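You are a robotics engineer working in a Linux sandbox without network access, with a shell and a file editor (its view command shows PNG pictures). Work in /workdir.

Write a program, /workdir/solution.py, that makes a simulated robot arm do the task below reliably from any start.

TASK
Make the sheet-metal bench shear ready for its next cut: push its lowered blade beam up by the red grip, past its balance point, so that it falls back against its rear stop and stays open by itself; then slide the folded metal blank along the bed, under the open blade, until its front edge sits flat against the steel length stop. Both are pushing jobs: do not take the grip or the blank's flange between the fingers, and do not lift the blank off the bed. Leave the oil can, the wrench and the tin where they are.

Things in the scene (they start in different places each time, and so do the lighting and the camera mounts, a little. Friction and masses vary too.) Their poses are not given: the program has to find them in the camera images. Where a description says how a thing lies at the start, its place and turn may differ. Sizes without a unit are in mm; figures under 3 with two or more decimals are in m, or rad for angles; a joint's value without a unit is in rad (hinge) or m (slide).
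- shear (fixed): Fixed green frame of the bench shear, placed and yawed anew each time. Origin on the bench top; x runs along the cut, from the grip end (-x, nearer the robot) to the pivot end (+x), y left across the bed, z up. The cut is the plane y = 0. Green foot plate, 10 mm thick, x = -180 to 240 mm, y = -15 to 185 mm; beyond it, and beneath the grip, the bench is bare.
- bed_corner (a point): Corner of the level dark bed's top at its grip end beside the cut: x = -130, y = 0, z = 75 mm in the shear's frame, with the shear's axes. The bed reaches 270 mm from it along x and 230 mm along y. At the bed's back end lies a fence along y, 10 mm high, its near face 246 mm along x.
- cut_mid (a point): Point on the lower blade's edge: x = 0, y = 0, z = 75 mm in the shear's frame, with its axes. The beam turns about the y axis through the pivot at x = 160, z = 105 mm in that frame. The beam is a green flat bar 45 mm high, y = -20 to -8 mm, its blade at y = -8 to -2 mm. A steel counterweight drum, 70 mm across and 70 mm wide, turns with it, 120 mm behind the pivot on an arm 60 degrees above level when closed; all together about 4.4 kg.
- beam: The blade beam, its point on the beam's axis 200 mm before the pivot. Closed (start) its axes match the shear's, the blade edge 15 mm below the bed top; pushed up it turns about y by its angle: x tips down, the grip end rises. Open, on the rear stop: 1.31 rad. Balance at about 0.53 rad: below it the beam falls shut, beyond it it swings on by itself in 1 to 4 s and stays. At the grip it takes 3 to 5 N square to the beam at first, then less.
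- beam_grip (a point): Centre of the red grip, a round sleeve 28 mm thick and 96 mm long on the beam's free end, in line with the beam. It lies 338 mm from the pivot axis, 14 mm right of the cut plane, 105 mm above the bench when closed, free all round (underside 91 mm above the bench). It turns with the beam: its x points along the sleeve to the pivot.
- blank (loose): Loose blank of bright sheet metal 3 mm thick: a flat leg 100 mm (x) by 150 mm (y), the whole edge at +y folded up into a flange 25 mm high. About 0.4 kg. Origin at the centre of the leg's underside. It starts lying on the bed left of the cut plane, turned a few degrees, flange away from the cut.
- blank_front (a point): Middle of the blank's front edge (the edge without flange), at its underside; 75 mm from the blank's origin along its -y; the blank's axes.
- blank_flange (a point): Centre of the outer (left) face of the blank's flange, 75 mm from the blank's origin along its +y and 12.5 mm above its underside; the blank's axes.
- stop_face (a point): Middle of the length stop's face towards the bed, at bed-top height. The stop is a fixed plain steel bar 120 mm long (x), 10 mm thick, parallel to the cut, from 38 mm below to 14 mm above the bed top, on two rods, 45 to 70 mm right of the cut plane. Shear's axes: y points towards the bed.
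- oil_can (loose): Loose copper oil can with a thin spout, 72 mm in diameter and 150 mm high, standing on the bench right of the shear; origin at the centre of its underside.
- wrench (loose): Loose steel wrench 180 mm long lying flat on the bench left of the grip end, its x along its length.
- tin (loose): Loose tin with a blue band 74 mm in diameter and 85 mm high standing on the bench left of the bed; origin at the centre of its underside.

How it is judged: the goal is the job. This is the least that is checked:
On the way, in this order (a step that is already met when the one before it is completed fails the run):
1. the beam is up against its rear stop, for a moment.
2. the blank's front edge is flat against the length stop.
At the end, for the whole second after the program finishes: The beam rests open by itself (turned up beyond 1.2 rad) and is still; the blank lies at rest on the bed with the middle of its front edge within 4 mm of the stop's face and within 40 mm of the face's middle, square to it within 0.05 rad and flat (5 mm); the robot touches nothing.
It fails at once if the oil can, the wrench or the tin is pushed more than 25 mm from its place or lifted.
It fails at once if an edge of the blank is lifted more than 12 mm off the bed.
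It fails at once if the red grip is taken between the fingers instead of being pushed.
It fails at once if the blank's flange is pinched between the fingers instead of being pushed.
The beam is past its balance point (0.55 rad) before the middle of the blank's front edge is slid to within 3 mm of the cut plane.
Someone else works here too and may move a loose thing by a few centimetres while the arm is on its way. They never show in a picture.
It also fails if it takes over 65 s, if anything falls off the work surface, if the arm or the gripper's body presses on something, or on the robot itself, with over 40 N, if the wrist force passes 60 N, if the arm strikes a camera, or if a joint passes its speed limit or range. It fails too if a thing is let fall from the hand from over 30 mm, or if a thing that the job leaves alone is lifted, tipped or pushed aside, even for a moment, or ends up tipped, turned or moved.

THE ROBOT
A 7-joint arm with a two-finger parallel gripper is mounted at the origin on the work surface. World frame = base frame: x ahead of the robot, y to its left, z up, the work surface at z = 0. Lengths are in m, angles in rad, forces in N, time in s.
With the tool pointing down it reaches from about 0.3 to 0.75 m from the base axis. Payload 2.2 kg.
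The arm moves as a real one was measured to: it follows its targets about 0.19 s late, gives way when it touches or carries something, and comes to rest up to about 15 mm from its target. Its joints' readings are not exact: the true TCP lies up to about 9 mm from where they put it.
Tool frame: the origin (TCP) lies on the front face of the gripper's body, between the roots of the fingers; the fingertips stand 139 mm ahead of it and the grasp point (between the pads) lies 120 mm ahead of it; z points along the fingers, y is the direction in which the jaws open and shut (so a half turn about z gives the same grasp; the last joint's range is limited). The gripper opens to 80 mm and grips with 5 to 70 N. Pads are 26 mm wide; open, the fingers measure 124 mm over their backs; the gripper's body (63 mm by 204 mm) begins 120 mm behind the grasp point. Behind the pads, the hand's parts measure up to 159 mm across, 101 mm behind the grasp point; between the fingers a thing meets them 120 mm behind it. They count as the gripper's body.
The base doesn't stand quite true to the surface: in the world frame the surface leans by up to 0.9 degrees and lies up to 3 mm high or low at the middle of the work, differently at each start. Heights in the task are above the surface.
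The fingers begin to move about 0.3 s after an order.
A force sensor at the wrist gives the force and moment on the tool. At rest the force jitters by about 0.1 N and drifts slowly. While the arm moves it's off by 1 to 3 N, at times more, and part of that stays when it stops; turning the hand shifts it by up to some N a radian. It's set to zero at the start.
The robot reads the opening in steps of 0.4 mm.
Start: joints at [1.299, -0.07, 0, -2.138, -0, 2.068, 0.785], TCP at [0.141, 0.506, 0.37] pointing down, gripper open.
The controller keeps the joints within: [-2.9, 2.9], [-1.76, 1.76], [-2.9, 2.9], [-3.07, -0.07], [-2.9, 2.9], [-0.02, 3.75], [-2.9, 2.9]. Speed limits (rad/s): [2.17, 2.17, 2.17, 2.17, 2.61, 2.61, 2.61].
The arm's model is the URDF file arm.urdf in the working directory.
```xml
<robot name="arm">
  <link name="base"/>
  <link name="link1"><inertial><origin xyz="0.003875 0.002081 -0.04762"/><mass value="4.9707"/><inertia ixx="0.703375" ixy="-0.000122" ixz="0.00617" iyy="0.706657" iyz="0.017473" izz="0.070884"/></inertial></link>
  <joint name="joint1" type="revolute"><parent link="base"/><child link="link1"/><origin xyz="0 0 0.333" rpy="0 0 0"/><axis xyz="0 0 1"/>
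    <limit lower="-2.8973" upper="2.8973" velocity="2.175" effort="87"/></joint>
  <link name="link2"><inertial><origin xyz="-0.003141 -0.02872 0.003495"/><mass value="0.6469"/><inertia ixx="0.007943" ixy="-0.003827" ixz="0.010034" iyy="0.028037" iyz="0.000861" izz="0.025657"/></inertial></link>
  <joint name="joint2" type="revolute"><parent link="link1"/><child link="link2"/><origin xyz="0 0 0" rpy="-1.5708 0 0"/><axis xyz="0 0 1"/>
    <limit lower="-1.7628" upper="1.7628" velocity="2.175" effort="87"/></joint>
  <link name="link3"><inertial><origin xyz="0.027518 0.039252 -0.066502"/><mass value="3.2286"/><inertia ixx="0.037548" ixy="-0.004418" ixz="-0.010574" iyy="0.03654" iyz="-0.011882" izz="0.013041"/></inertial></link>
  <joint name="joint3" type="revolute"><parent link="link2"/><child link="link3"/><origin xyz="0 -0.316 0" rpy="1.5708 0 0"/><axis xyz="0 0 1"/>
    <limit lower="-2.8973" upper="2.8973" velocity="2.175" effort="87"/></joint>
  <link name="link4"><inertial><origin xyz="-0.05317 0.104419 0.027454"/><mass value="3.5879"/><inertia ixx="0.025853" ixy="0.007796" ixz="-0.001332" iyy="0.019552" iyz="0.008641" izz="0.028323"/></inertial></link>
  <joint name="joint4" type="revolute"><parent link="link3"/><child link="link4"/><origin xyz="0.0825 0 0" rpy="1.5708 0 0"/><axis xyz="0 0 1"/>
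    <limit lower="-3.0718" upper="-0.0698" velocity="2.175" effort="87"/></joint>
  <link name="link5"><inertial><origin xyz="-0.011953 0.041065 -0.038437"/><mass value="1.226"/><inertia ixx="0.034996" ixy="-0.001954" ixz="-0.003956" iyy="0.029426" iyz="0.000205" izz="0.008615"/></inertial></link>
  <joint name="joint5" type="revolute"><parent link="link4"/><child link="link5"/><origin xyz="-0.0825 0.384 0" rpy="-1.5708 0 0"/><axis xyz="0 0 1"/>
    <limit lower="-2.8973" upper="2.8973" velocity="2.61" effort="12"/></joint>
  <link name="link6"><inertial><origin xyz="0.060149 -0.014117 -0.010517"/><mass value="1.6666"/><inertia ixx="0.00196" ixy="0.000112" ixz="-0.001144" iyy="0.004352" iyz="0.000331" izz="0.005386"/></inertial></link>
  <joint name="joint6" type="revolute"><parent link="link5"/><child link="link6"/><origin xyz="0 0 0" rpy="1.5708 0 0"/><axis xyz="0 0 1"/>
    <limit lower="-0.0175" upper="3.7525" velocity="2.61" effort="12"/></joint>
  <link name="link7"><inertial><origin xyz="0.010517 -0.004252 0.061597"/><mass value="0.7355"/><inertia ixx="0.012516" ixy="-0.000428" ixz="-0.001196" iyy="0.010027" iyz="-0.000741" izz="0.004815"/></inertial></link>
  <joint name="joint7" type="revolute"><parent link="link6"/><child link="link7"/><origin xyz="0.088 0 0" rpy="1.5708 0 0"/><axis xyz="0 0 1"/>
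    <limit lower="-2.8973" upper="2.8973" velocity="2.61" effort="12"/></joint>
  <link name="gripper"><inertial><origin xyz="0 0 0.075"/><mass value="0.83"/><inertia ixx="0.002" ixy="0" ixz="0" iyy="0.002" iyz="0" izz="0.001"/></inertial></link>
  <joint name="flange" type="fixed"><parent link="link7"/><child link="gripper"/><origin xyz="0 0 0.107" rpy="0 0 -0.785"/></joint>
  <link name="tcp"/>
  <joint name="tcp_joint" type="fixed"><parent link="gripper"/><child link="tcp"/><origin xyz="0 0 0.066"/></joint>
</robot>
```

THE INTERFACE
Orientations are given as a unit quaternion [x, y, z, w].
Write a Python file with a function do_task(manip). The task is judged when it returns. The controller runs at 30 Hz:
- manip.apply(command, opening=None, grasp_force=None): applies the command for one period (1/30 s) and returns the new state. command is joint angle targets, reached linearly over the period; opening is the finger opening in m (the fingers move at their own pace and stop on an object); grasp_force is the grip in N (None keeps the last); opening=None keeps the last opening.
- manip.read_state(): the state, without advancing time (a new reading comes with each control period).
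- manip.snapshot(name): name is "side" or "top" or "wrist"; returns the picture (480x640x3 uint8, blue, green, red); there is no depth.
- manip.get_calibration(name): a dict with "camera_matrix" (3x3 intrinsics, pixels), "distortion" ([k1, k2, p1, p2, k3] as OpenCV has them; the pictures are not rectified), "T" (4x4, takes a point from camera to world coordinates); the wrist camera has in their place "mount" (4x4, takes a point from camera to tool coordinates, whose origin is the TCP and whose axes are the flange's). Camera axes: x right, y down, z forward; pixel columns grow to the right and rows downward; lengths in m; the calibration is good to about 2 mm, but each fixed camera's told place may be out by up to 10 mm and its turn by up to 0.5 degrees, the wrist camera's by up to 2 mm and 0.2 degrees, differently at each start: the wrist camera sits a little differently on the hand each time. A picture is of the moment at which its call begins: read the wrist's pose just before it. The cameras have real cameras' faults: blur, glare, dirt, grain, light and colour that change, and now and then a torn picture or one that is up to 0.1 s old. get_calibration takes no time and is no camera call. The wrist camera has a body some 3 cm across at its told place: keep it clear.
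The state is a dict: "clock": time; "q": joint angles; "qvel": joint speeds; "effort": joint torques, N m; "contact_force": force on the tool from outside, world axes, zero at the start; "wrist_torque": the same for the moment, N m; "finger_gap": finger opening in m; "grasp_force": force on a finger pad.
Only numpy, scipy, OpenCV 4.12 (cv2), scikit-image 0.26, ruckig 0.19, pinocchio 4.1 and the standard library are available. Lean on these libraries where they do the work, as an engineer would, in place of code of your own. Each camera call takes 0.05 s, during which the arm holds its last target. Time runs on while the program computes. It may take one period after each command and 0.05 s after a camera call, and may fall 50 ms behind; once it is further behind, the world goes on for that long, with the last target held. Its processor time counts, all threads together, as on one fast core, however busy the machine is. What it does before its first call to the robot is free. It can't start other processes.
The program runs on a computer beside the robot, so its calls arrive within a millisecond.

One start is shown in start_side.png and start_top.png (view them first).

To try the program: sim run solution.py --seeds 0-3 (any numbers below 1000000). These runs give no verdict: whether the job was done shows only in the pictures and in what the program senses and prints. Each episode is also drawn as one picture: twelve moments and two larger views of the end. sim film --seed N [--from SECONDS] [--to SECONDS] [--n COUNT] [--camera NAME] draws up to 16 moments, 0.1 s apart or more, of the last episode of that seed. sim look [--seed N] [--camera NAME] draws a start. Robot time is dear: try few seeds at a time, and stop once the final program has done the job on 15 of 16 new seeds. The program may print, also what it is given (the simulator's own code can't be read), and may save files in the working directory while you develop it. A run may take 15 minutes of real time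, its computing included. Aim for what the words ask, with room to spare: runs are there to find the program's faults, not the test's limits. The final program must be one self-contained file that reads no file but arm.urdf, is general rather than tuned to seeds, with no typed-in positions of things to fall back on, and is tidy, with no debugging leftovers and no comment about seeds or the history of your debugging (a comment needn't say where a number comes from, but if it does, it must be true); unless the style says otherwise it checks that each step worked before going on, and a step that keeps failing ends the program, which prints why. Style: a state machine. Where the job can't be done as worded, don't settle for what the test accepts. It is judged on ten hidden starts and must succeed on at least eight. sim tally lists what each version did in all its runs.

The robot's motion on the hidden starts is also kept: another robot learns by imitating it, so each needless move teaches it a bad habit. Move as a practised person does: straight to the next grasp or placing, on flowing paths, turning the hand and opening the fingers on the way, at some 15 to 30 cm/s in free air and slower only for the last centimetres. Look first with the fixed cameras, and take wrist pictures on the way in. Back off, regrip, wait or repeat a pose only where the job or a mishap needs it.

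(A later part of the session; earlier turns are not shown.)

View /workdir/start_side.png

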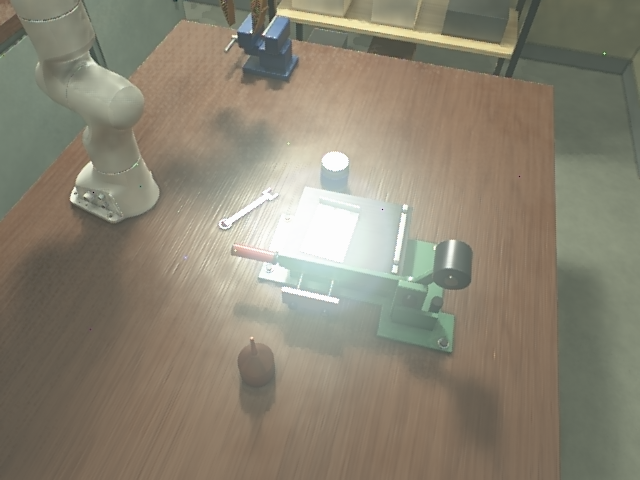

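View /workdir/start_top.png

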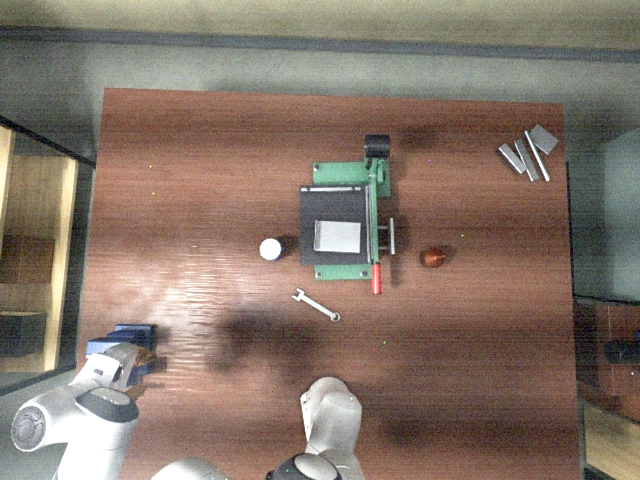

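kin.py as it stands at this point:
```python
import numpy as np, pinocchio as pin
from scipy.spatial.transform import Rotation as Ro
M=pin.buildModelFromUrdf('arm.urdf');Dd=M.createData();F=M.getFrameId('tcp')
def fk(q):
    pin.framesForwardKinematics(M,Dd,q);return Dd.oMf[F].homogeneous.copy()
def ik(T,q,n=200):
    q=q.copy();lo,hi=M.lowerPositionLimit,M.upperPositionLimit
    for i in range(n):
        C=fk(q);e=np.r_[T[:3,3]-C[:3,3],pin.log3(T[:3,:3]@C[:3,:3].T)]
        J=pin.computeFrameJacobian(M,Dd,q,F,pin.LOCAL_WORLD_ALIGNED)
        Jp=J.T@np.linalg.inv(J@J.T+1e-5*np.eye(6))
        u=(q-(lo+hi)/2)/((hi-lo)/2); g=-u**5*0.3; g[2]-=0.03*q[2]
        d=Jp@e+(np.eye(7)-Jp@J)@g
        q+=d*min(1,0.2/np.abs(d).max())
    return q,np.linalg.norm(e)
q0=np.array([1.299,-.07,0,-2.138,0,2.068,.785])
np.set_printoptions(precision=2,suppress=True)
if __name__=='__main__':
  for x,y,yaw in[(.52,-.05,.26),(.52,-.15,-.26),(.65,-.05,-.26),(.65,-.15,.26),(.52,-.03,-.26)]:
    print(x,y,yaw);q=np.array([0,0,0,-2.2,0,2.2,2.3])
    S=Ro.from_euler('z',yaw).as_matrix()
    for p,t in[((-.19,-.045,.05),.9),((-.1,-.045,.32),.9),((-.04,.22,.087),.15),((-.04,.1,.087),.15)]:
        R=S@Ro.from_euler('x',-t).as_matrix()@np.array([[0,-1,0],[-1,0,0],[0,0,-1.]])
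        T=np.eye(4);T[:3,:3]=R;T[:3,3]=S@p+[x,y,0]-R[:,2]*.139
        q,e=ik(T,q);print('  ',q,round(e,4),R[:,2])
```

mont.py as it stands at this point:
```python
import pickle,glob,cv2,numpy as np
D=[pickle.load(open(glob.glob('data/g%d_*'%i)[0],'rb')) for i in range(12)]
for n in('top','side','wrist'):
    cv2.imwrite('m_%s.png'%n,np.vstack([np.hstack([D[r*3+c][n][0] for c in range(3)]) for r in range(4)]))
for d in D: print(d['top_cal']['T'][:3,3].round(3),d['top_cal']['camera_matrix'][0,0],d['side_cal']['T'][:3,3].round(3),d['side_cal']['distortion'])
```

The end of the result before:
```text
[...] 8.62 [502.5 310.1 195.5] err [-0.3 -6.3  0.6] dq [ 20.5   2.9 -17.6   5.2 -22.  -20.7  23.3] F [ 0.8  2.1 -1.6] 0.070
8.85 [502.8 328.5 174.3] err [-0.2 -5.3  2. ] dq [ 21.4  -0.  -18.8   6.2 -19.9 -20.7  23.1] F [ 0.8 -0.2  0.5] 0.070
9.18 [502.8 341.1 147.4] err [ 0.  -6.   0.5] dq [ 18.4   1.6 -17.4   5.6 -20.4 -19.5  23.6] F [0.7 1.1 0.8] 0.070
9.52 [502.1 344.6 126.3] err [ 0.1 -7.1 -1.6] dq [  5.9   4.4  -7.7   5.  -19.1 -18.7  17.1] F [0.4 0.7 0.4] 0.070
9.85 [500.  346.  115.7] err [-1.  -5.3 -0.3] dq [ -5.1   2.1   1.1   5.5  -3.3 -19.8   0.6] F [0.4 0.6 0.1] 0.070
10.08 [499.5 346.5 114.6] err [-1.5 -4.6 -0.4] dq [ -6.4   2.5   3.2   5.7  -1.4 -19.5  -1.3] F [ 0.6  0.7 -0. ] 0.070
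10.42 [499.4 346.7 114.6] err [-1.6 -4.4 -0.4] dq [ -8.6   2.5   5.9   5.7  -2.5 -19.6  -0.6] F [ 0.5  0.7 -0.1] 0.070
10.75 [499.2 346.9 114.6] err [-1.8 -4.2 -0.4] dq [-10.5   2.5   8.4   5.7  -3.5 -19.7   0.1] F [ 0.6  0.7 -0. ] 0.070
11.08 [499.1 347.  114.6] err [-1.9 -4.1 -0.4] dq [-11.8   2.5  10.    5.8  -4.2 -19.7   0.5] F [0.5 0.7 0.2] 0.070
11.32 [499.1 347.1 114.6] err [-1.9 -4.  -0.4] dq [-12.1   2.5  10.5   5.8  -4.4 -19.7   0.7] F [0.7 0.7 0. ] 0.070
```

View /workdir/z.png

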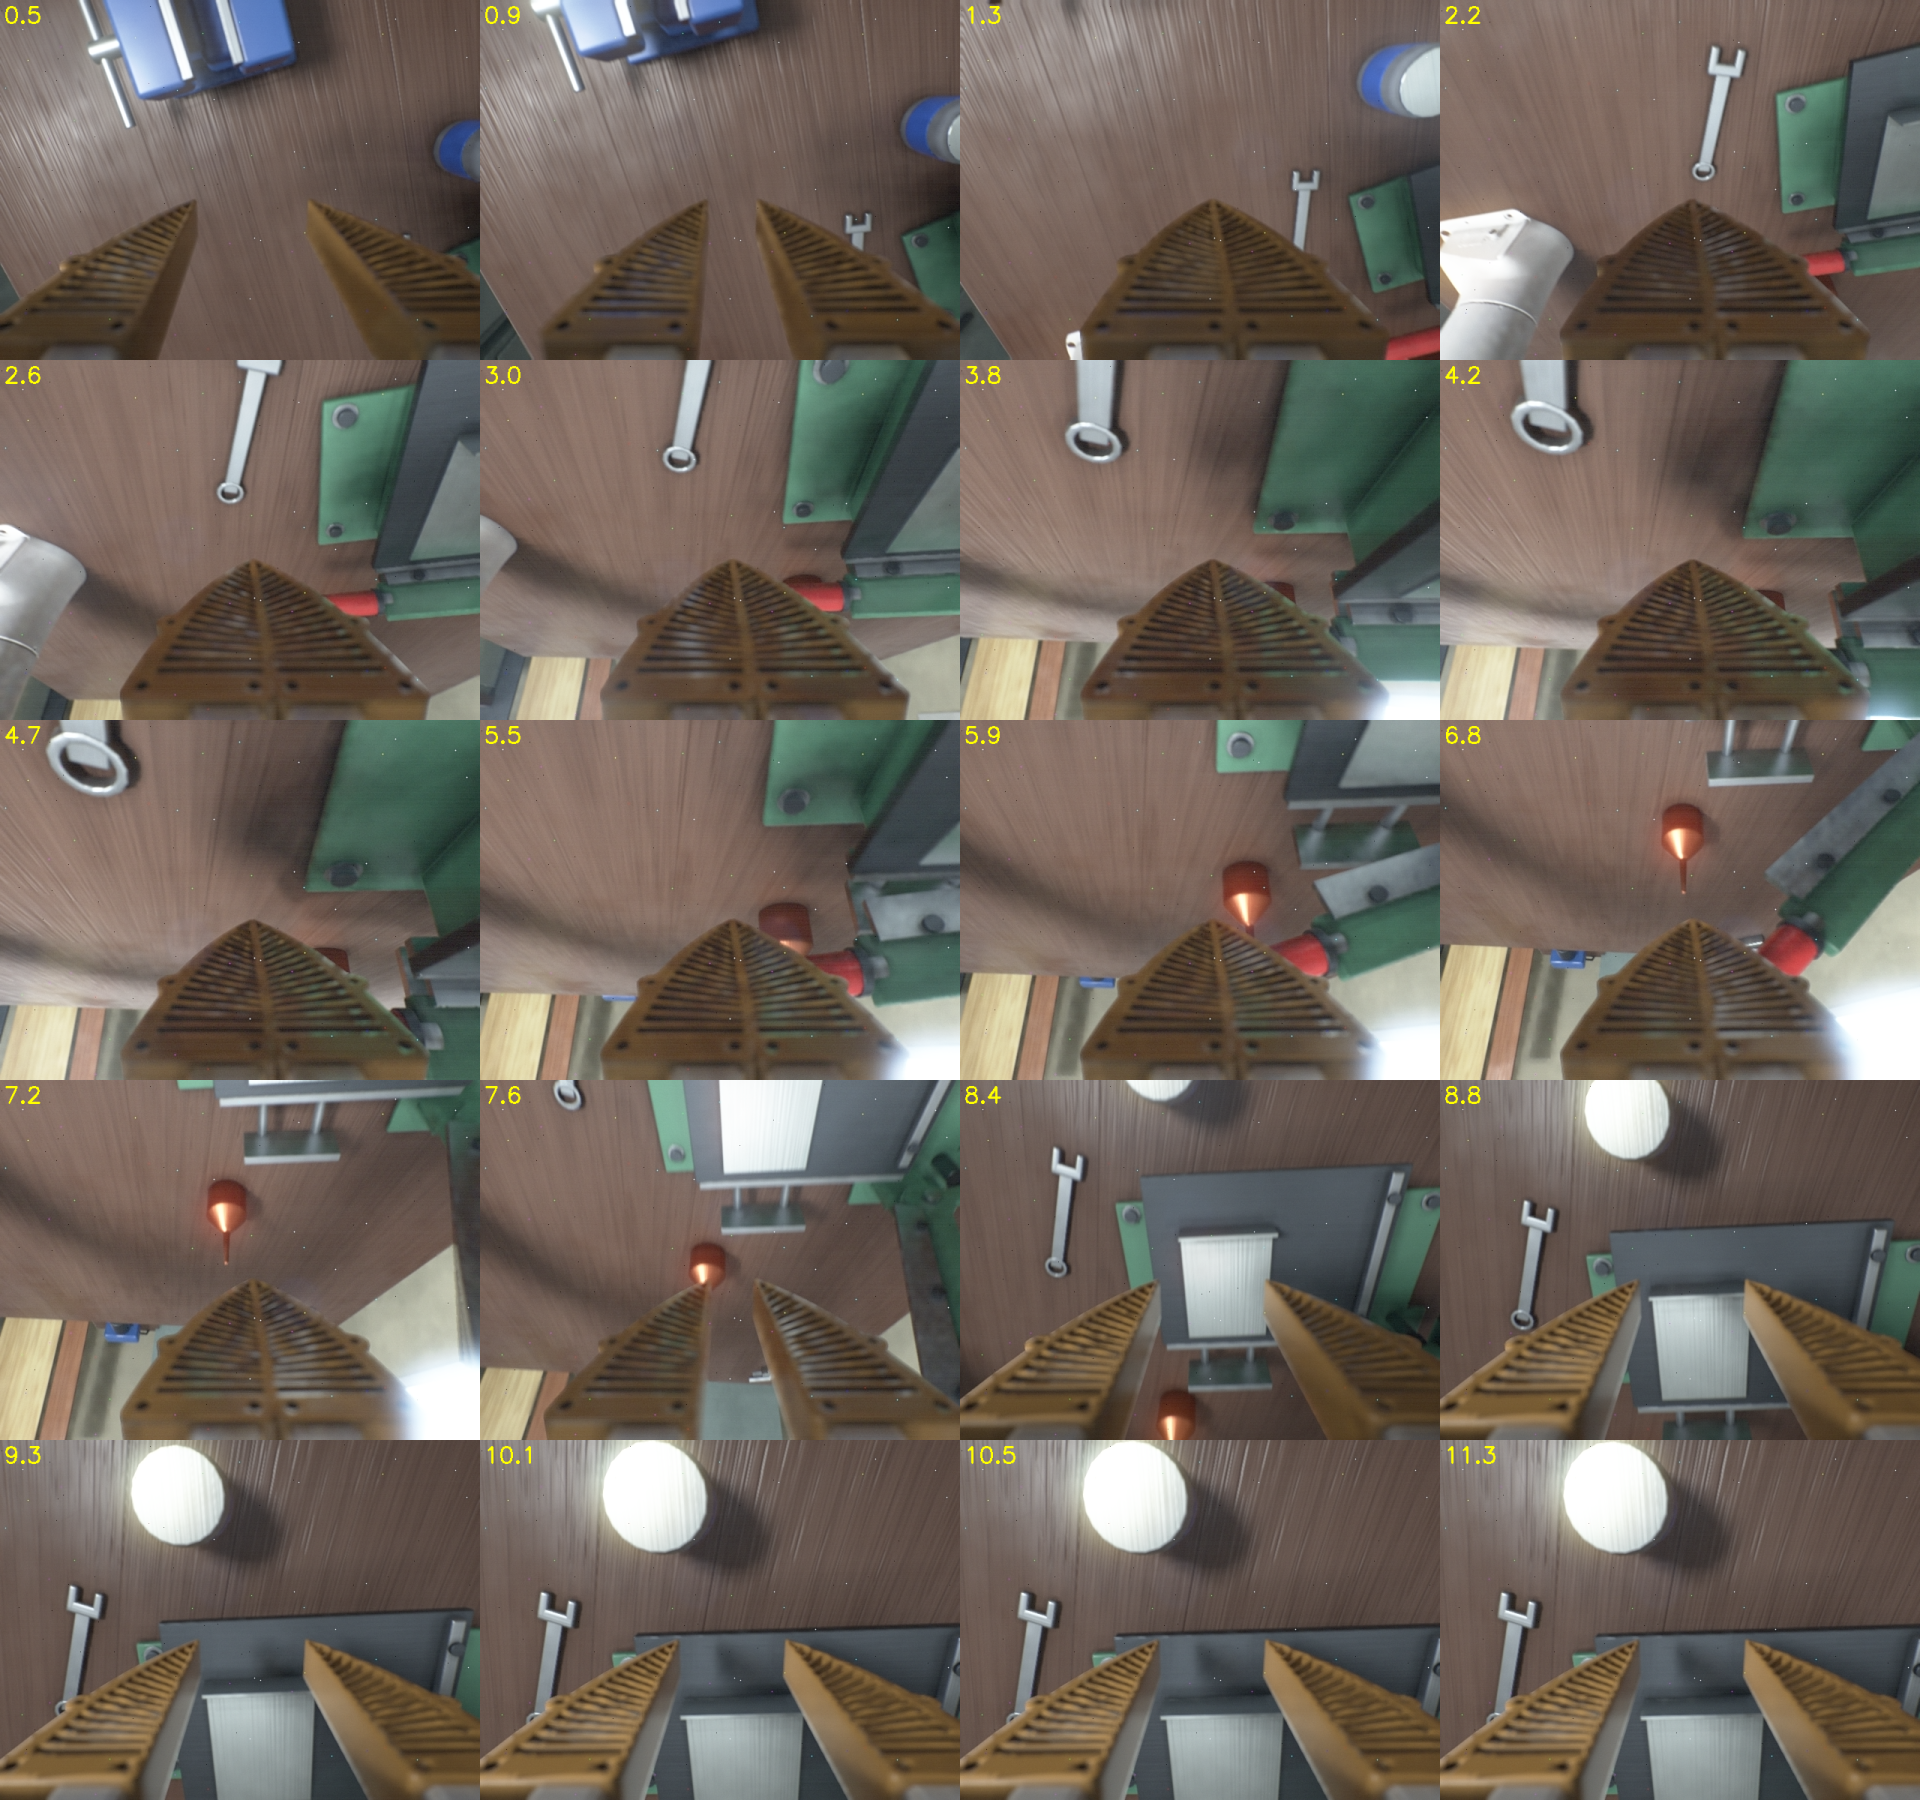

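```bash
cd /workdir; cat > solution.py <<'E'
"""Open a bench shear and slide a folded blank up to its length stop.

The beam is pushed up with the side of the shut fingers, slanted in under the grip. The blank is
pushed on the outside of its flange by the two fingertips side by side, which keeps it square.
The fixed cameras find the shear; wrist pictures taken on the way tie it to the arm's own readings.
Hand poses are (x, y, z, yaw, tilt): the point between the fingertips, in the shear's frame.
"""
import os
from collections import deque, namedtuple

import cv2
import numpy as np
import pinocchio as pin
from scipy.interpolate import CubicSpline

cv2.setNumThreads(1)

# Robot
PERIOD = 1 / 30
LAG = 0.19
FINGER_LENGTH = 0.139
FINGER_HALF_WIDTH = 0.013
FINGER_PROFILE = ((0.139, 0.004), (0.092, 0.021), (0.055, 0.033), (0.015, 0.042))  # tool z, thickness

# Shear and blank
BED_Z = 0.075
PIVOT = np.array([0.160, -0.014, 0.105])
GRIP_ARM, GRIP_RADIUS, GRIP_LENGTH = 0.338, 0.014, 0.096
BEAM_BALANCE, BEAM_OPEN = 0.55, 1.31
BLANK_HALF_X, BLANK_HALF_Y, SHEET, FLANGE_HEIGHT = 0.050, 0.075, 0.003, 0.025
STOP_HALF_X, STOP_THICKNESS, STOP_TOP = 0.060, 0.010, 0.089

# Motion
FREE_SPEED, ACCELERATION = 0.28, 0.55
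LIFT_TILT, LIFT_ARM, LIFT_END = 0.87, 0.355, 0.80
PUSH_TILT, PUSH_OPENING = 0.10, 0.066
LANDING_GAP, LANDING_HEIGHT, SEATING_HEIGHT = 0.016, 0.014, 0.011
MAX_SIDE_SLOPE = 0.35
SEATING_SPEED, SEATING_FORCE, BUMP_FORCE = 0.025, 6.5, 16.0
MAX_TRIES, TIME_LIMIT = 3, 58.0


class StepFailed(Exception):
    """A step did not work; `retry` names the state from which to try again."""

    def __init__(self, reason, retry):
        super().__init__(reason)
        self.retry = retry


# ------------------------------------------------------------------ geometry

def frame(x=0.0, y=0.0, z=0.0, yaw=0.0, pitch=0.0, roll=0.0):
    return pin.SE3(pin.rpy.rpyToMatrix(roll, pitch, yaw), np.array([x, y, z], float))


def transform(pose, points):
    return points @ pose.rotation.T + pose.translation


def yaw_of(pose):
    return np.arctan2(pose.rotation[1, 0], pose.rotation[0, 0])


def grid(*axes):
    return np.stack(np.meshgrid(*axes, indexing="ij"), -1).reshape(-1, len(axes))


def span(half, step):
    count = round(half / step)
    return np.arange(-count, count + 1) * step


def spread(shift, turn):
    """Covariance of a twist with the given standard deviations."""
    return np.diag(np.r_[np.broadcast_to(shift, 3), np.broadcast_to(turn, 3)] ** 2)


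def along_beam(angle, arm):
    """Points on the beam's axis, `arm` before the pivot."""
    angle, arm = np.broadcast_arrays(angle, arm)
    return PIVOT + np.stack([-arm * np.cos(angle), 0 * arm, arm * np.sin(angle)], -1)


HAND_DOWN = pin.SE3(np.array([[0.0, 1, 0], [1, 0, 0], [0, 0, -1]]), np.array([0, 0, FINGER_LENGTH]))


def tool_pose(hand):
    """TCP pose for a hand pose: jaws along x, camera on the +y side, fingers tilted towards -y."""
    return frame(*hand[:4], roll=-hand[4]) * HAND_DOWN


def hand_pose(tool):
    tips = tool * HAND_DOWN.inverse()
    roll, _, yaw = pin.rpy.matrixToRpy(tips.rotation)
    return np.r_[tips.translation, yaw, -roll]


# ------------------------------------------------------------------ pictures

# Points on an outline, its direction there, and the direction in which the picture's value rises.
Edges = namedtuple("Edges", "points along rising")
Fit = namedtuple("Fit", "pose twist covariance support")


class Picture:
    """An undistorted picture; `tint` is low for red and high for green, `light` is brightness."""

    def __init__(self, image, camera_matrix, clear=None):
        self.matrix = camera_matrix
        self.clear = np.ones(image.shape[:2], np.float32) if clear is None else clear
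        _, green, red = cv2.split(cv2.GaussianBlur(image.astype(np.float32), (0, 0), 0.8))
        total = green + red + 20
        self.tint = (green - red) / total
        self.light = cv2.sqrt(total)

    def project(self, points):
        return points[..., :2] / np.maximum(points[..., 2:], 0.01) * np.diag(self.matrix)[:2] + self.matrix[:2, 2]

    def slopes(self, channel, blur):
        """Gradient of a channel in units of its usual level, zero where the fingers are."""
        smooth = cv2.GaussianBlur(channel, (0, 0), blur)
        slopes = [cv2.Sobel(smooth, cv2.CV_32F, dx, 1 - dx) * self.clear for dx in (1, 0)]
        usual = np.median(np.hypot(*(s[::9, ::9] for s in slopes))[self.clear[::9, ::9] > 0])
        return cv2.merge(slopes) / np.float32(max(usual, 0.004 * smooth[::9, ::9].std()) + 1e-6)

    def outline(self, pose, edges):
        """Pixels of edge points and the unit normals there, towards the rising side."""
        pixels, ahead, beside = (self.project(transform(pose, edges.points + 1e-3 * step))
                                 for step in (0, edges.along, edges.rising))
        normals = (ahead - pixels)[:, ::-1] * [1, -1]
        normals *= np.sign(np.sum(normals * (beside - pixels), 1, keepdims=True))
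        return pixels, normals / (np.linalg.norm(normals, axis=1, keepdims=True) + 1e-9)


def sample(channel, pixels):
    return cv2.remap(channel, pixels.astype(np.float32, copy=False), None, cv2.INTER_LINEAR)


def line_edges(lines, step):
    """Edge points along lines given as (start, end, rising direction)."""
    parts = []
    for start, end, rising in np.array(lines, float):
        length = np.linalg.norm(end - start)
        count = max(1, round(length / step))
        points = start + np.outer((np.arange(count) + 0.5) / count, end - start)
        parts.append(np.broadcast_arrays(points, (end - start) / length, rising))
    return Edges(*np.concatenate(parts, axis=1))


def edge_scores(picture, slopes, pose, edges, shifts):
    """Mean agreement (-1 to 1) of the edges with the picture, for each shift along the pose's axes."""
    _, normals = picture.outline(pose, edges)
    points = (transform(pose, edges.points) @ picture.matrix.T).astype(np.float32)
    moves = (shifts @ pose.rotation.T @ picture.matrix.T).astype(np.float32)
    u, v, depth = (moves[:, i, None] + points[:, i] for i in range(3))
    depth = np.maximum(depth, 0.01)
    du, dv = cv2.split(cv2.remap(slopes, u / depth, v / depth, cv2.INTER_LINEAR))
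    normals = normals.astype(np.float32)
    return ((du * normals[:, 0] + dv * normals[:, 1]) / cv2.sqrt(du * du + dv * dv + 9)).mean(1)


def fit_edges(picture, slopes, pose, edges, prior, twist, reaches):
    """Robust Gauss-Newton fit of a twist about `pose`, searching `reaches` pixels across each edge.

    The support is the share of the edge points in view that end up on an edge of the picture.
    """
    stiffness = np.linalg.inv(prior)
    twist = np.array(twist, float)
    for reach in reaches:
        current = pose * pin.exp6(twist)
        pixels, normals = picture.outline(current, edges)
        offsets = span(reach + 0.5, 0.5)
        lanes = pixels[:, None] + np.arange(-4, 5, 2)[:, None] * (normals[:, None, ::-1] * [1, -1])
        probes = lanes[:, :, None] + offsets[:, None] * normals[:, None, None]
        values = sample(slopes, probes.reshape(len(pixels), -1, 2)).reshape(probes.shape).mean(1)
        profile = np.sum(values * normals[:, None], 2)
        peak = profile.argmax(1)
        strength, miss = profile.max(1), offsets[peak]
        in_view = sample(picture.clear, pixels[:, None])[:, 0] > 0.99
        found = in_view & (strength > 1.5) & (peak > 0) & (peak < len(offsets) - 1)

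        points = transform(current, edges.points)
        pull = normals * np.diag(picture.matrix)[:2] / points[:, 2:]
        pull = np.c_[pull, -np.sum(pull * points[:, :2], 1) / points[:, 2]] @ current.rotation
        jacobian = np.c_[pull, np.cross(edges.points, pull)]
        step = np.zeros(6)
        for _ in range(3):
            weight = found * strength ** 2 / (strength ** 2 + 16) / 2.0 ** 2
            weight = weight / (1 + ((miss - jacobian @ step) / (0.35 * reach)) ** 2)
            information = stiffness + jacobian.T @ (weight[:, None] * jacobian)
            step = np.linalg.solve(information, jacobian.T @ (weight * miss) - stiffness @ twist)
        twist += step
    agreeing = found & (np.abs(miss - jacobian @ step) < 1.5)
    support = agreeing.sum() / max(in_view.sum(), 0.3 * len(pixels))
    return Fit(pose * pin.exp6(twist), twist, np.linalg.inv(information), support)


# ------------------------------------------------------------------ the shear in a picture

# Boxes in the shear's frame. Tint: bench 0, bed 0.5, green paint 1, grip -1, unknown NaN.
Box = namedtuple("Box", "low high tint outlined")
FOOT = Box((-0.180, -0.015, 0.0), (0.240, 0.185, 0.010), 1.0, True)
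BED = Box((-0.130, 0.0, 0.063), (0.140, 0.230, BED_Z), 0.5, True)
PIVOT_FOOT = Box((0.110, -0.100, 0.0), (0.260, 0.0, 0.010), 1.0, False)
GRIP = Box((-0.226, -0.026, 0.093), (-0.130, -0.002, 0.117), -1.0, True)
FRAME_BOXES = (FOOT, BED, PIVOT_FOOT,
               Box((-0.120, 0.0, 0.010), (0.130, 0.175, 0.063), 1.0, False),  # bed support
               Box((0.116, 0.020, BED_Z), (0.132, 0.232, 0.087), np.nan, False),  # fence
               Box((0.110, -0.070, 0.010), (0.270, 0.030, 0.250), np.nan, False),  # pivot and drum
               Box((-0.135, -0.085, 0.035), (0.040, 0.002, 0.070), np.nan, False))  # length stop
SHUT_BEAM_BOXES = (GRIP, Box((-0.130, -0.021, 0.058), (0.160, -0.001, 0.129), np.nan, False))


def cast(boxes, eye, targets):
    """Tint of, and share of the way to the target at, the first box along each line of sight."""
    rays = (targets - eye)[:, None] + 1e-12
    near, far = ((np.array([box[side] for box in boxes]) - eye) / rays for side in (0, 1))
    enter, leave = np.minimum(near, far).max(2), np.maximum(near, far).min(2)
    enter[(enter > leave) | (enter < 0)] = np.inf
    first = enter.min(1)
    return np.where(np.isfinite(first), np.array([box.tint for box in boxes])[enter.argmin(1)], 0.0), first


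def shear_edges(pose, beam_shut):
    """The level silhouette edges of the shear across which the tint changes, seen from a camera."""
    eye = pose.inverse().translation
    boxes = FRAME_BOXES + (SHUT_BEAM_BOXES if beam_shut else ())
    lines = []
    for box in (box for box in boxes if box.outlined):
        for axis in (0, 1):
            for place, outward in ((box.low[axis], -1), (box.high[axis], 1)):
                start, end, out = np.array(box.low), np.array(box.high), np.zeros(3)
                start[axis] = end[axis] = place
                start[2] = end[2] = box.low[2] if (eye[axis] - place) * outward > 0 else box.high[2]
                out[axis] = outward
                lines.append((start, end, out))
    points, along, out = line_edges(lines, 0.012)
    inner, distance = cast(boxes, eye, points - 0.002 * out)
    outer, _ = cast(boxes, eye, points + 0.002 * out)
    keep = (distance > 0.9) & (np.abs(outer - inner) > 0.1)
    return Edges(points[keep], along[keep], (out * np.sign(outer - inner)[:, None])[keep])


def search_shear(picture, camera):
    """Rough pose of the shear from above, by matching its plan to the bench; and the match's score."""
    cell, half, middle = 0.008, 0.28, np.array([0.0, 0.07, 0.0])
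    xs, ys = np.arange(0.0, 1.15, cell), np.arange(-0.7, 0.7, cell)
    pixels = picture.project(transform(camera.inverse(), grid(xs, ys, [0.05])))
    bench = sample(cv2.GaussianBlur(picture.tint, (0, 0), 1), pixels.reshape(len(xs), len(ys), 2))
    side = span(half, cell)
    best, cells = (-1.0, None), grid(side, side, [0.0])
    for yaw in span(0.72, 0.06):
        x, y, _ = (cells @ frame(yaw=yaw).rotation + middle).T
        plan = np.zeros(len(x), np.float32)
        for box in (FOOT, PIVOT_FOOT, BED, GRIP):
            plan[(x > box.low[0]) & (x < box.high[0]) & (y > box.low[1]) & (y < box.high[1])] = box.tint
        match = cv2.matchTemplate(bench, plan.reshape(len(side), -1), cv2.TM_CCOEFF_NORMED)
        _, score, _, (column, row) = cv2.minMaxLoc(match)
        if score > best[0]:
            best = score, frame(xs[row] + half, ys[column] + half, 0, yaw) * frame(*-middle)
    return best[1], best[0]


def fit_shear(picture, pose, prior, beam_shut):
    """Fit the shear's pose in the camera's frame, starting from `pose`."""
    edges = shear_edges(pose, beam_shut)
    if len(edges.points) < 20:
        return Fit(pose, np.zeros(6), prior, 0.0)
    scale = picture.matrix[0, 0] / np.median(np.linalg.norm(transform(pose, edges.points), axis=1))
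    blur = np.clip(0.002 * scale, 1.0, 3.0)
    slopes = picture.slopes(picture.tint, blur)
    shifts = grid(span(0.032, 0.004), span(0.032, 0.004), span(0.008, 0.008))
    scores = edge_scores(picture, slopes, pose, edges, shifts)
    shift = shifts[np.argmax(scores - 0.02 * np.sum((shifts / 0.03) ** 2, 1))]
    return fit_edges(picture, slopes, pose, edges, prior, np.r_[shift, 0, 0, 0], (4 * blur, 3 * blur, 4, 3))


def beam_angle(picture, shear):
    """The angle at which a red grip on a green bar shows best, or None if it shows nowhere."""
    angles = np.arange(0.0, BEAM_OPEN + 0.06, 0.02)[:, None]

    def tint(arms, across=0.0):
        points = along_beam(angles + across / arms, arms)
        return sample(picture.tint, picture.project(transform(shear, points))).mean(1)

    grip_arms = GRIP_ARM + span(0.03, 0.01)
    flanks = (tint(grip_arms, 2 * GRIP_RADIUS) + tint(grip_arms, -2 * GRIP_RADIUS)) / 2
    contrast = np.minimum(flanks, tint(np.arange(0.18, 0.28, 0.01))) - tint(grip_arms)
    return float(angles[contrast.argmax(), 0]) if contrast.max() > 0.03 else None


# ------------------------------------------------------------------ the blank and the stop in a picture

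def blank_edges(step):
    x, y = BLANK_HALF_X, BLANK_HALF_Y
    return line_edges([((-x, -y, SHEET), (-x, y - 0.02, SHEET), (1, 0, 0)),
                       ((x, -y, SHEET), (x, y - 0.02, SHEET), (-1, 0, 0)),
                       ((-x, -y, SHEET), (x, -y, SHEET), (0, 1, 0)),
                       ((-x, y, FLANGE_HEIGHT), (x, y, FLANGE_HEIGHT), (0, -1, 0))], step)


def find_blank(picture, shear):
    """The blank's (x, y, yaw) on the bed, or None if the picture does not show it well."""
    centre = np.array([-0.03, 0.09, BED_Z])
    scale = picture.matrix[0, 0] / np.linalg.norm(transform(shear, centre))
    blur = np.clip(0.002 * scale, 0.8, 3.0)
    slopes = picture.slopes(picture.light, blur)
    edges, shifts = blank_edges(0.016), grid(span(0.085, 0.005), span(0.095, 0.005), [0.0])
    best = (-1.0, None)
    for yaw in span(0.28, 0.07):
        turned = frame(*centre, yaw)
        scores = edge_scores(picture, slopes, shear * turned, edges, shifts)
        if scores.max() > best[0]:
            best = scores.max(), turned * frame(*shifts[scores.argmax()])
    fit = fit_edges(picture, picture.slopes(picture.light, 0.8), shear * best[1], blank_edges(0.006),
                    spread((0.01, 0.01, 1e-4), (1e-4, 1e-4, 0.1)), np.zeros(6), (3 * blur + 1, 2 * blur + 1, 3, 3))
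    if fit.support < 0.6 or np.sqrt(fit.covariance.diagonal()[:2].max()) > 0.003:
        return None
    pose = shear.inverse() * fit.pose
    return np.r_[pose.translation[:2], yaw_of(pose)]


def find_stop(views):
    """The (x, y) of the middle of the stop's face, from (picture, shear pose) pairs; or None."""
    x, y, z = STOP_HALF_X, -STOP_THICKNESS, STOP_TOP
    edges = line_edges([((-x, 0, z), (x, 0, z), (0, -1, 0)), ((-x, y, z), (x, y, z), (0, 1, 0))], 0.004)
    places = grid(np.arange(-0.08, 0.06, 0.001), np.arange(-0.076, -0.039, 0.001), [0.0])
    scores = np.mean([edge_scores(picture, picture.slopes(picture.light, 0.6), shear, edges, places)
                      for picture, shear in views], 0)
    return places[scores.argmax(), :2] if scores.max() > 0.3 else None


class Scene:
    """What is known of the shear (a Kalman filter on its pose as the arm reads it), stop and blank."""

    def __init__(self, manip, arm):
        self.manip, self.arm = manip, arm
        self.calibration = {name: manip.get_calibration(name) for name in ("top", "side", "wrist")}
        self.maps = {name: cv2.initUndistortRectifyMap(c["camera_matrix"], c["distortion"], None,
                                                       c["camera_matrix"], (640, 480), cv2.CV_16SC2)
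                     for name, c in self.calibration.items()}
        self.shear = self.covariance = self.stop = self.blank = self.beam = self.last_eye = None
        self.shear_in = {}
        self.blank_time = self.wrist_time = -np.inf

    def picture(self, name):
        matrix, gap = self.calibration[name]["camera_matrix"], self.arm.state["finger_gap"]
        image = cv2.remap(cv2.medianBlur(self.manip.snapshot(name), 3) if name == "wrist"
                          else self.manip.snapshot(name), *self.maps[name], cv2.INTER_LINEAR,
                          borderMode=cv2.BORDER_REPLICATE)
        picture = Picture(image, matrix)
        if name == "wrist":
            to_camera = pin.SE3(self.calibration[name]["mount"]).inverse()
            for side in (-1, 1):
                corners = np.array([(x, side * (gap / 2 + y), z) for z, thickness in FINGER_PROFILE
                                    for y in (0, thickness) for x in (-FINGER_HALF_WIDTH, FINGER_HALF_WIDTH)])
                hull = cv2.convexHull(picture.project(transform(to_camera, corners)).astype(np.int32))
                cv2.fillConvexPoly(picture.clear, hull, 0)
                cv2.polylines(picture.clear, [hull], True, 0, 18)
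        return picture

    def sight_shear(self, picture, camera, camera_error, beam_shut):
        """Update the shear's pose from a picture; returns its pose in that picture, or None."""
        expected = camera.inverse() * self.shear
        to_shear = expected.inverse().action
        prior = self.covariance + to_shear @ camera_error @ to_shear.T
        fit = fit_shear(picture, expected, prior, beam_shut)
        if fit.support < 0.45:
            return None
        if fit.twist @ np.linalg.solve(prior, fit.twist) < 25:
            gain = self.covariance @ np.linalg.inv(prior)
            self.shear = self.shear * pin.exp6(gain @ fit.twist)
            self.covariance = self.covariance - gain @ (prior - fit.covariance) @ gain.T
        return fit.pose

    def survey(self):
        """Find the shear, its stop and the blank with the fixed cameras."""
        pictures = {name: self.picture(name) for name in ("top", "side")}
        cameras = {name: pin.SE3(self.calibration[name]["T"]) for name in pictures}
        self.shear, score = search_shear(pictures["top"], cameras["top"])
        if score < 0.5:
            raise StepFailed("the shear is not to be seen from above", "look")
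        self.covariance = spread((0.02, 0.02, 0.003), (0.008, 0.008, 0.05))
        seen = {name: self.sight_shear(pictures[name], cameras[name], spread(0.006, 0.005), True)
                for name in pictures}
        views = [(pictures[name], pose) for name, pose in seen.items() if pose is not None]
        if not views:
            raise StepFailed("the shear's outline fits neither fixed camera's picture", "look")
        self.shear_in = {name: cameras[name].inverse() * self.shear if pose is None else pose
                         for name, pose in seen.items()}
        self.covariance = self.covariance + spread(0.005, 0.008)
        self.stop = find_stop(views)
        if self.stop is None:
            raise StepFailed("the length stop is not to be seen", "look")
        if not any(self.sight_blank(*view) for view in views):
            raise StepFailed("the blank is not to be seen on the bed", "look")

    def sight_blank(self, picture, shear):
        blank = find_blank(picture, shear)
        if blank is not None:
            self.blank, self.blank_time = blank, self.arm.clock
        return blank is not None

    def look_from_wrist(self, beam_shut):
        """Refine the shear's pose and, once the beam is up, find the blank anew."""
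        mount = pin.SE3(self.calibration["wrist"]["mount"])
        camera = self.arm.tool * mount
        picture = self.picture("wrist")
        # The arm's reading error changes as it travels, and a picture may be a little old.
        travel = 0 if self.last_eye is None else np.linalg.norm(camera.translation - self.last_eye)
        self.last_eye = camera.translation.copy()
        to_shear = (self.shear.inverse() * camera).action
        self.covariance = self.covariance + travel * to_shear @ spread(0.006, 0.01) @ to_shear.T
        drift = 0.04 * mount.inverse().action @ self.arm.tool_velocity()
        shear = self.sight_shear(picture, camera, spread(0.001, 0.002) + np.outer(drift, drift), beam_shut)
        if shear is not None and not beam_shut and self.sight_blank(picture, shear):
            self.wrist_time = self.arm.clock

    def look_from(self, name):
        """Read the beam's angle from the side, and find the blank if the wrist camera has not."""
        picture = self.picture(name)
        if name == "side":
            self.beam = beam_angle(picture, self.shear_in[name])
        if self.arm.clock - self.wrist_time > 0.5:
            self.sight_blank(picture, self.shear_in[name])


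# ------------------------------------------------------------------ motion

class Path:
    """A smooth timed path through hand poses, with a speed limit at each, from a given velocity."""

    METRIC = np.array([1, 1, 1, 0.1, 0.1])

    def __init__(self, start, velocity, knots):
        poses = np.array([start] + [pose for pose, _ in knots])
        chords = np.r_[0, np.cumsum(np.linalg.norm(np.diff(poses, axis=0) * self.METRIC, axis=1) + 1e-6)]
        speed = np.linalg.norm(velocity * self.METRIC)
        self.curve = CubicSpline(chords, poses, bc_type=((1, velocity / speed) if speed > 0.02 else "natural", "natural"))
        self.places = np.linspace(0, chords[-1], 200)
        steps = np.linalg.norm(np.diff(self.curve(self.places), axis=0) * self.METRIC, axis=1) + 1e-9
        limits = np.array([limit for _, limit in knots], float)
        cruise = np.r_[max(limits[0], speed), limits[:-1], limits[-1] or limits[max(len(limits) - 2, 0)]]
        speeds = np.interp(self.places, chords, cruise)
        speeds[0], speeds[-1] = speed, limits[-1]
        for i, step in enumerate(steps):
            speeds[i + 1] = min(speeds[i + 1], np.sqrt(speeds[i] ** 2 + 2 * ACCELERATION * step))
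        for i, step in reversed(list(enumerate(steps))):
            speeds[i] = min(speeds[i], np.sqrt(speeds[i + 1] ** 2 + 2 * ACCELERATION * step))
        self.times = np.r_[0, np.cumsum(2 * steps / (speeds[:-1] + speeds[1:]))]
        self.timing = CubicSpline(self.times, self.places)
        self.duration = self.times[-1]

    def __call__(self, time):
        return self.curve(self.timing(min(time, self.duration)))

    def velocity(self, time):
        time = min(time, self.duration)
        return self.curve(self.timing(time), 1) * self.timing(time, 1)
E
cat > vt.py <<'E'
import pickle,glob,cv2,numpy as np,time,sys
import solution as S, pinocchio as pin
from kin import fk
np.set_printoptions(precision=1,suppress=True,linewidth=200)
def draw(im,pic,pose,e,col,z=1):
    px,n=pic.outline(pose,e)
    for p,m in zip(px,n):
        p=(p+.5)*z-.5
        if abs(p).max()<5000: cv2.circle(im,tuple((p*8).astype(int)),8,col,-1,cv2.LINE_AA,3)
class FM:
    def __init__(s,cal): s.cal=cal;s.im={};s.state={'finger_gap':.08};s.clock=0
    def get_calibration(s,n): return s.cal[n]
    def snapshot(s,n): return s.im[n]
_fe=S.fit_edges
def fe(*a):
    f=_fe(*a);fe.log.append(f.support);return f
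fe.log=[];S.fit_edges=fe
if __name__=='__main__':
    out=[]
    for i in range(12):
        d=pickle.load(open(glob.glob('data/g%d_*'%i)[0],'rb'))
        m=FM({n:d[n+'_cal'] for n in('top','side','wrist')});m.im={n:d[n][0] for n in('top','side')}
        sc=S.Scene(m,m);t=time.process_time();fe.log.clear()
        sc.survey();t=time.process_time()-t
        bl=[S.find_blank(sc.picture(n),sc.shear_in[n]) for n in('top','side')]
        st=[S.find_stop([(sc.picture(n),sc.shear_in[n])]) for n in('top','side')]
        dv=[(pin.SE3(m.cal[n]['T'])*sc.shear_in[n]).translation*1000-sc.shear.translation*1000 for n in('top','side')]
        k=lambda v:None if v is None else v*1000
        print(i,'%.2f'%t,np.array(fe.log)*100,sc.shear.translation*1000,*dv,'stop',k(sc.stop),*map(k,st),'blank',*map(k,bl),S.beam_angle(sc.picture('side'),sc.shear_in['side']))
        for n,z,w in(('top',2.4,200),('side',1.6,300)):
            pic=sc.picture(n);P=sc.shear_in[n];im=cv2.resize(m.im[n],None,fx=z,fy=z,interpolation=cv2.INTER_CUBIC)
            draw(im,pic,P,S.shear_edges(P,True),(0,255,255),z);draw(im,pic,P*S.frame(*sc.blank[:2],.075,sc.blank[2]),S.blank_edges(.01),(255,0,255),z)
            draw(im,pic,P*S.frame(*sc.stop,.089),S.line_edges([((-.06,0,0),(.06,0,0),(0,1,0))],.01),(255,0,0),z)
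            c=pic.project(S.transform(P,np.array([.02,.07,.05])))*z
            out.append(cv2.getRectSubPix(im,(480,400),tuple(c)))
    cv2.imwrite('z.png',np.vstack([np.hstack(out[i*4:i*4+4]) for i in range(6)]))
E
python vt.py
```

View /workdir/z.png

```text
0 0.18 [ 96.4  87.2 100.  100.   82.1] [654.6  21.8   0.4] [ 6.5 -1.9  2.2] [-5.6  0.8 -0.6] stop [-37. -51.] [-39. -50.] [-36. -51.] blank [-42.8 117.5 -71.3] [-42.  117.4 -57.4] 0.0
1 0.16 [ 95.7  85.9 100.  100.  100. ] [ 672.4 -116.3   -0.7] [-1.7 -3.9  1.2] [ 3.6  1.9 -3.9] stop [-41. -59.] [-39. -59.] [-41. -59.] blank [-37.5 100.6   0.9] [-38.  101.3  -1.4] 0.0
2 0.14 [ 96.5  87.1 100.  100.   96.2] [ 577.2 -186.1   -0.6] [-2.  -3.2  0.6] [ 1.6  2.8 -2.2] stop [-40. -54.] [-38. -52.] [-41. -55.] blank [-51.5 112.4 -53.9] [-53.1 109.9 -55. ] 0.0
3 0.15 [ 95.4  81.2 100.  100.  100. ] [588.8 144.2  -1.3] [-2.8  3.4 -0.4] [ 3.6 -7.2 -9.5] stop [-38. -62.] [-39. -60.] [-39. -65.] blank [-43.   98.1  10.8] [-42.   96.7   4.3] 0.0
4 0.16 [ 96.4  76.2 100.  100.  100. ] [693.2 -55.8  -1.3] [-1.4 -1.2 -3.4] [ 0.1 -0.  -2.2] stop [-37. -62.] [-39. -62.] [-37. -63.] blank [-33.7 109.4  -5. ] [-32.7 109.5  -1.2] 0.04
5 0.16 [ 86.5  68.3 100.  100.   43.6] [618.7 -46.6  -0.1] [ 1.2 -0.5 -2. ] [-1.1  2.4  2.8] stop [-10. -61.] [-43. -60.] [ 12. -61.] blank [-58.2 119.8 -37.9] None 0.1
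6 0.15 [ 91.1  86.4 100.  100.   94.9] [682.2   7.3   0.3] [ 3.3 -4.2  2.3] [-1.2  3.2 -0.1] stop [-41. -51.] [-41. -50.] [-40. -51.] blank [-35.8 105.8 -34.3] [-35.8 110.2 -33.6] 0.0
7 0.17 [ 95.7  78.4 100.  100.  100. ] [ 688.4 -179.5   -0.1] [-3.3 -5.3 -0.2] [ 4.4  5.  -0.7] stop [-40. -55.] [-39. -55.] [-40. -55.] blank [-38.8 100.6  57.3] [-40.3 101.1  48.2] 0.0
8 0.16 [ 92.9  93.  100.  100.   98.7] [691.8   9.6   0.1] [1.3 2.4 1.7] [-1.4 -3.5 -4.1] stop [-39. -61.] [-40. -62.] [-38. -61.] blank [-56.2 107.7 -37.5] [-56.8 109.1 -32.1] 0.72
9 0.16 [ 81.   80.9 100.  100.   48.7] [ 625.5 -197.7   -0.1] [ 7.7 -1.   0.3] [-7.3  0.5 -1.6] stop [-40. -48.] [-41. -47.] [-39. -49.] blank [-57.4 108.3 -72.2] None 0.0
10 0.17 [100.   81.8 100.  100.  100. ] [ 658.  -158.8   -0. ] [-0.1 -5.3 -2.5] [-1.2  6.7  3.7] stop [-38. -68.] [-39. -67.] [-39. -69.] blank [-46.1 118.7 -28.1] [-47.8 118.1 -23.3] 0.02
11 0.16 [ 99.1  92.9 100.  100.  100. ] [ 669.9 -122.9    0.1] [-6.4  0.4 -0.2] [7.3 0.8 0.2] stop [-42. -47.] [-40. -47.] [-42. -47.] blank [-31.6 110.7   0.9] [-31.9 111.8   6.4] 0.98
```

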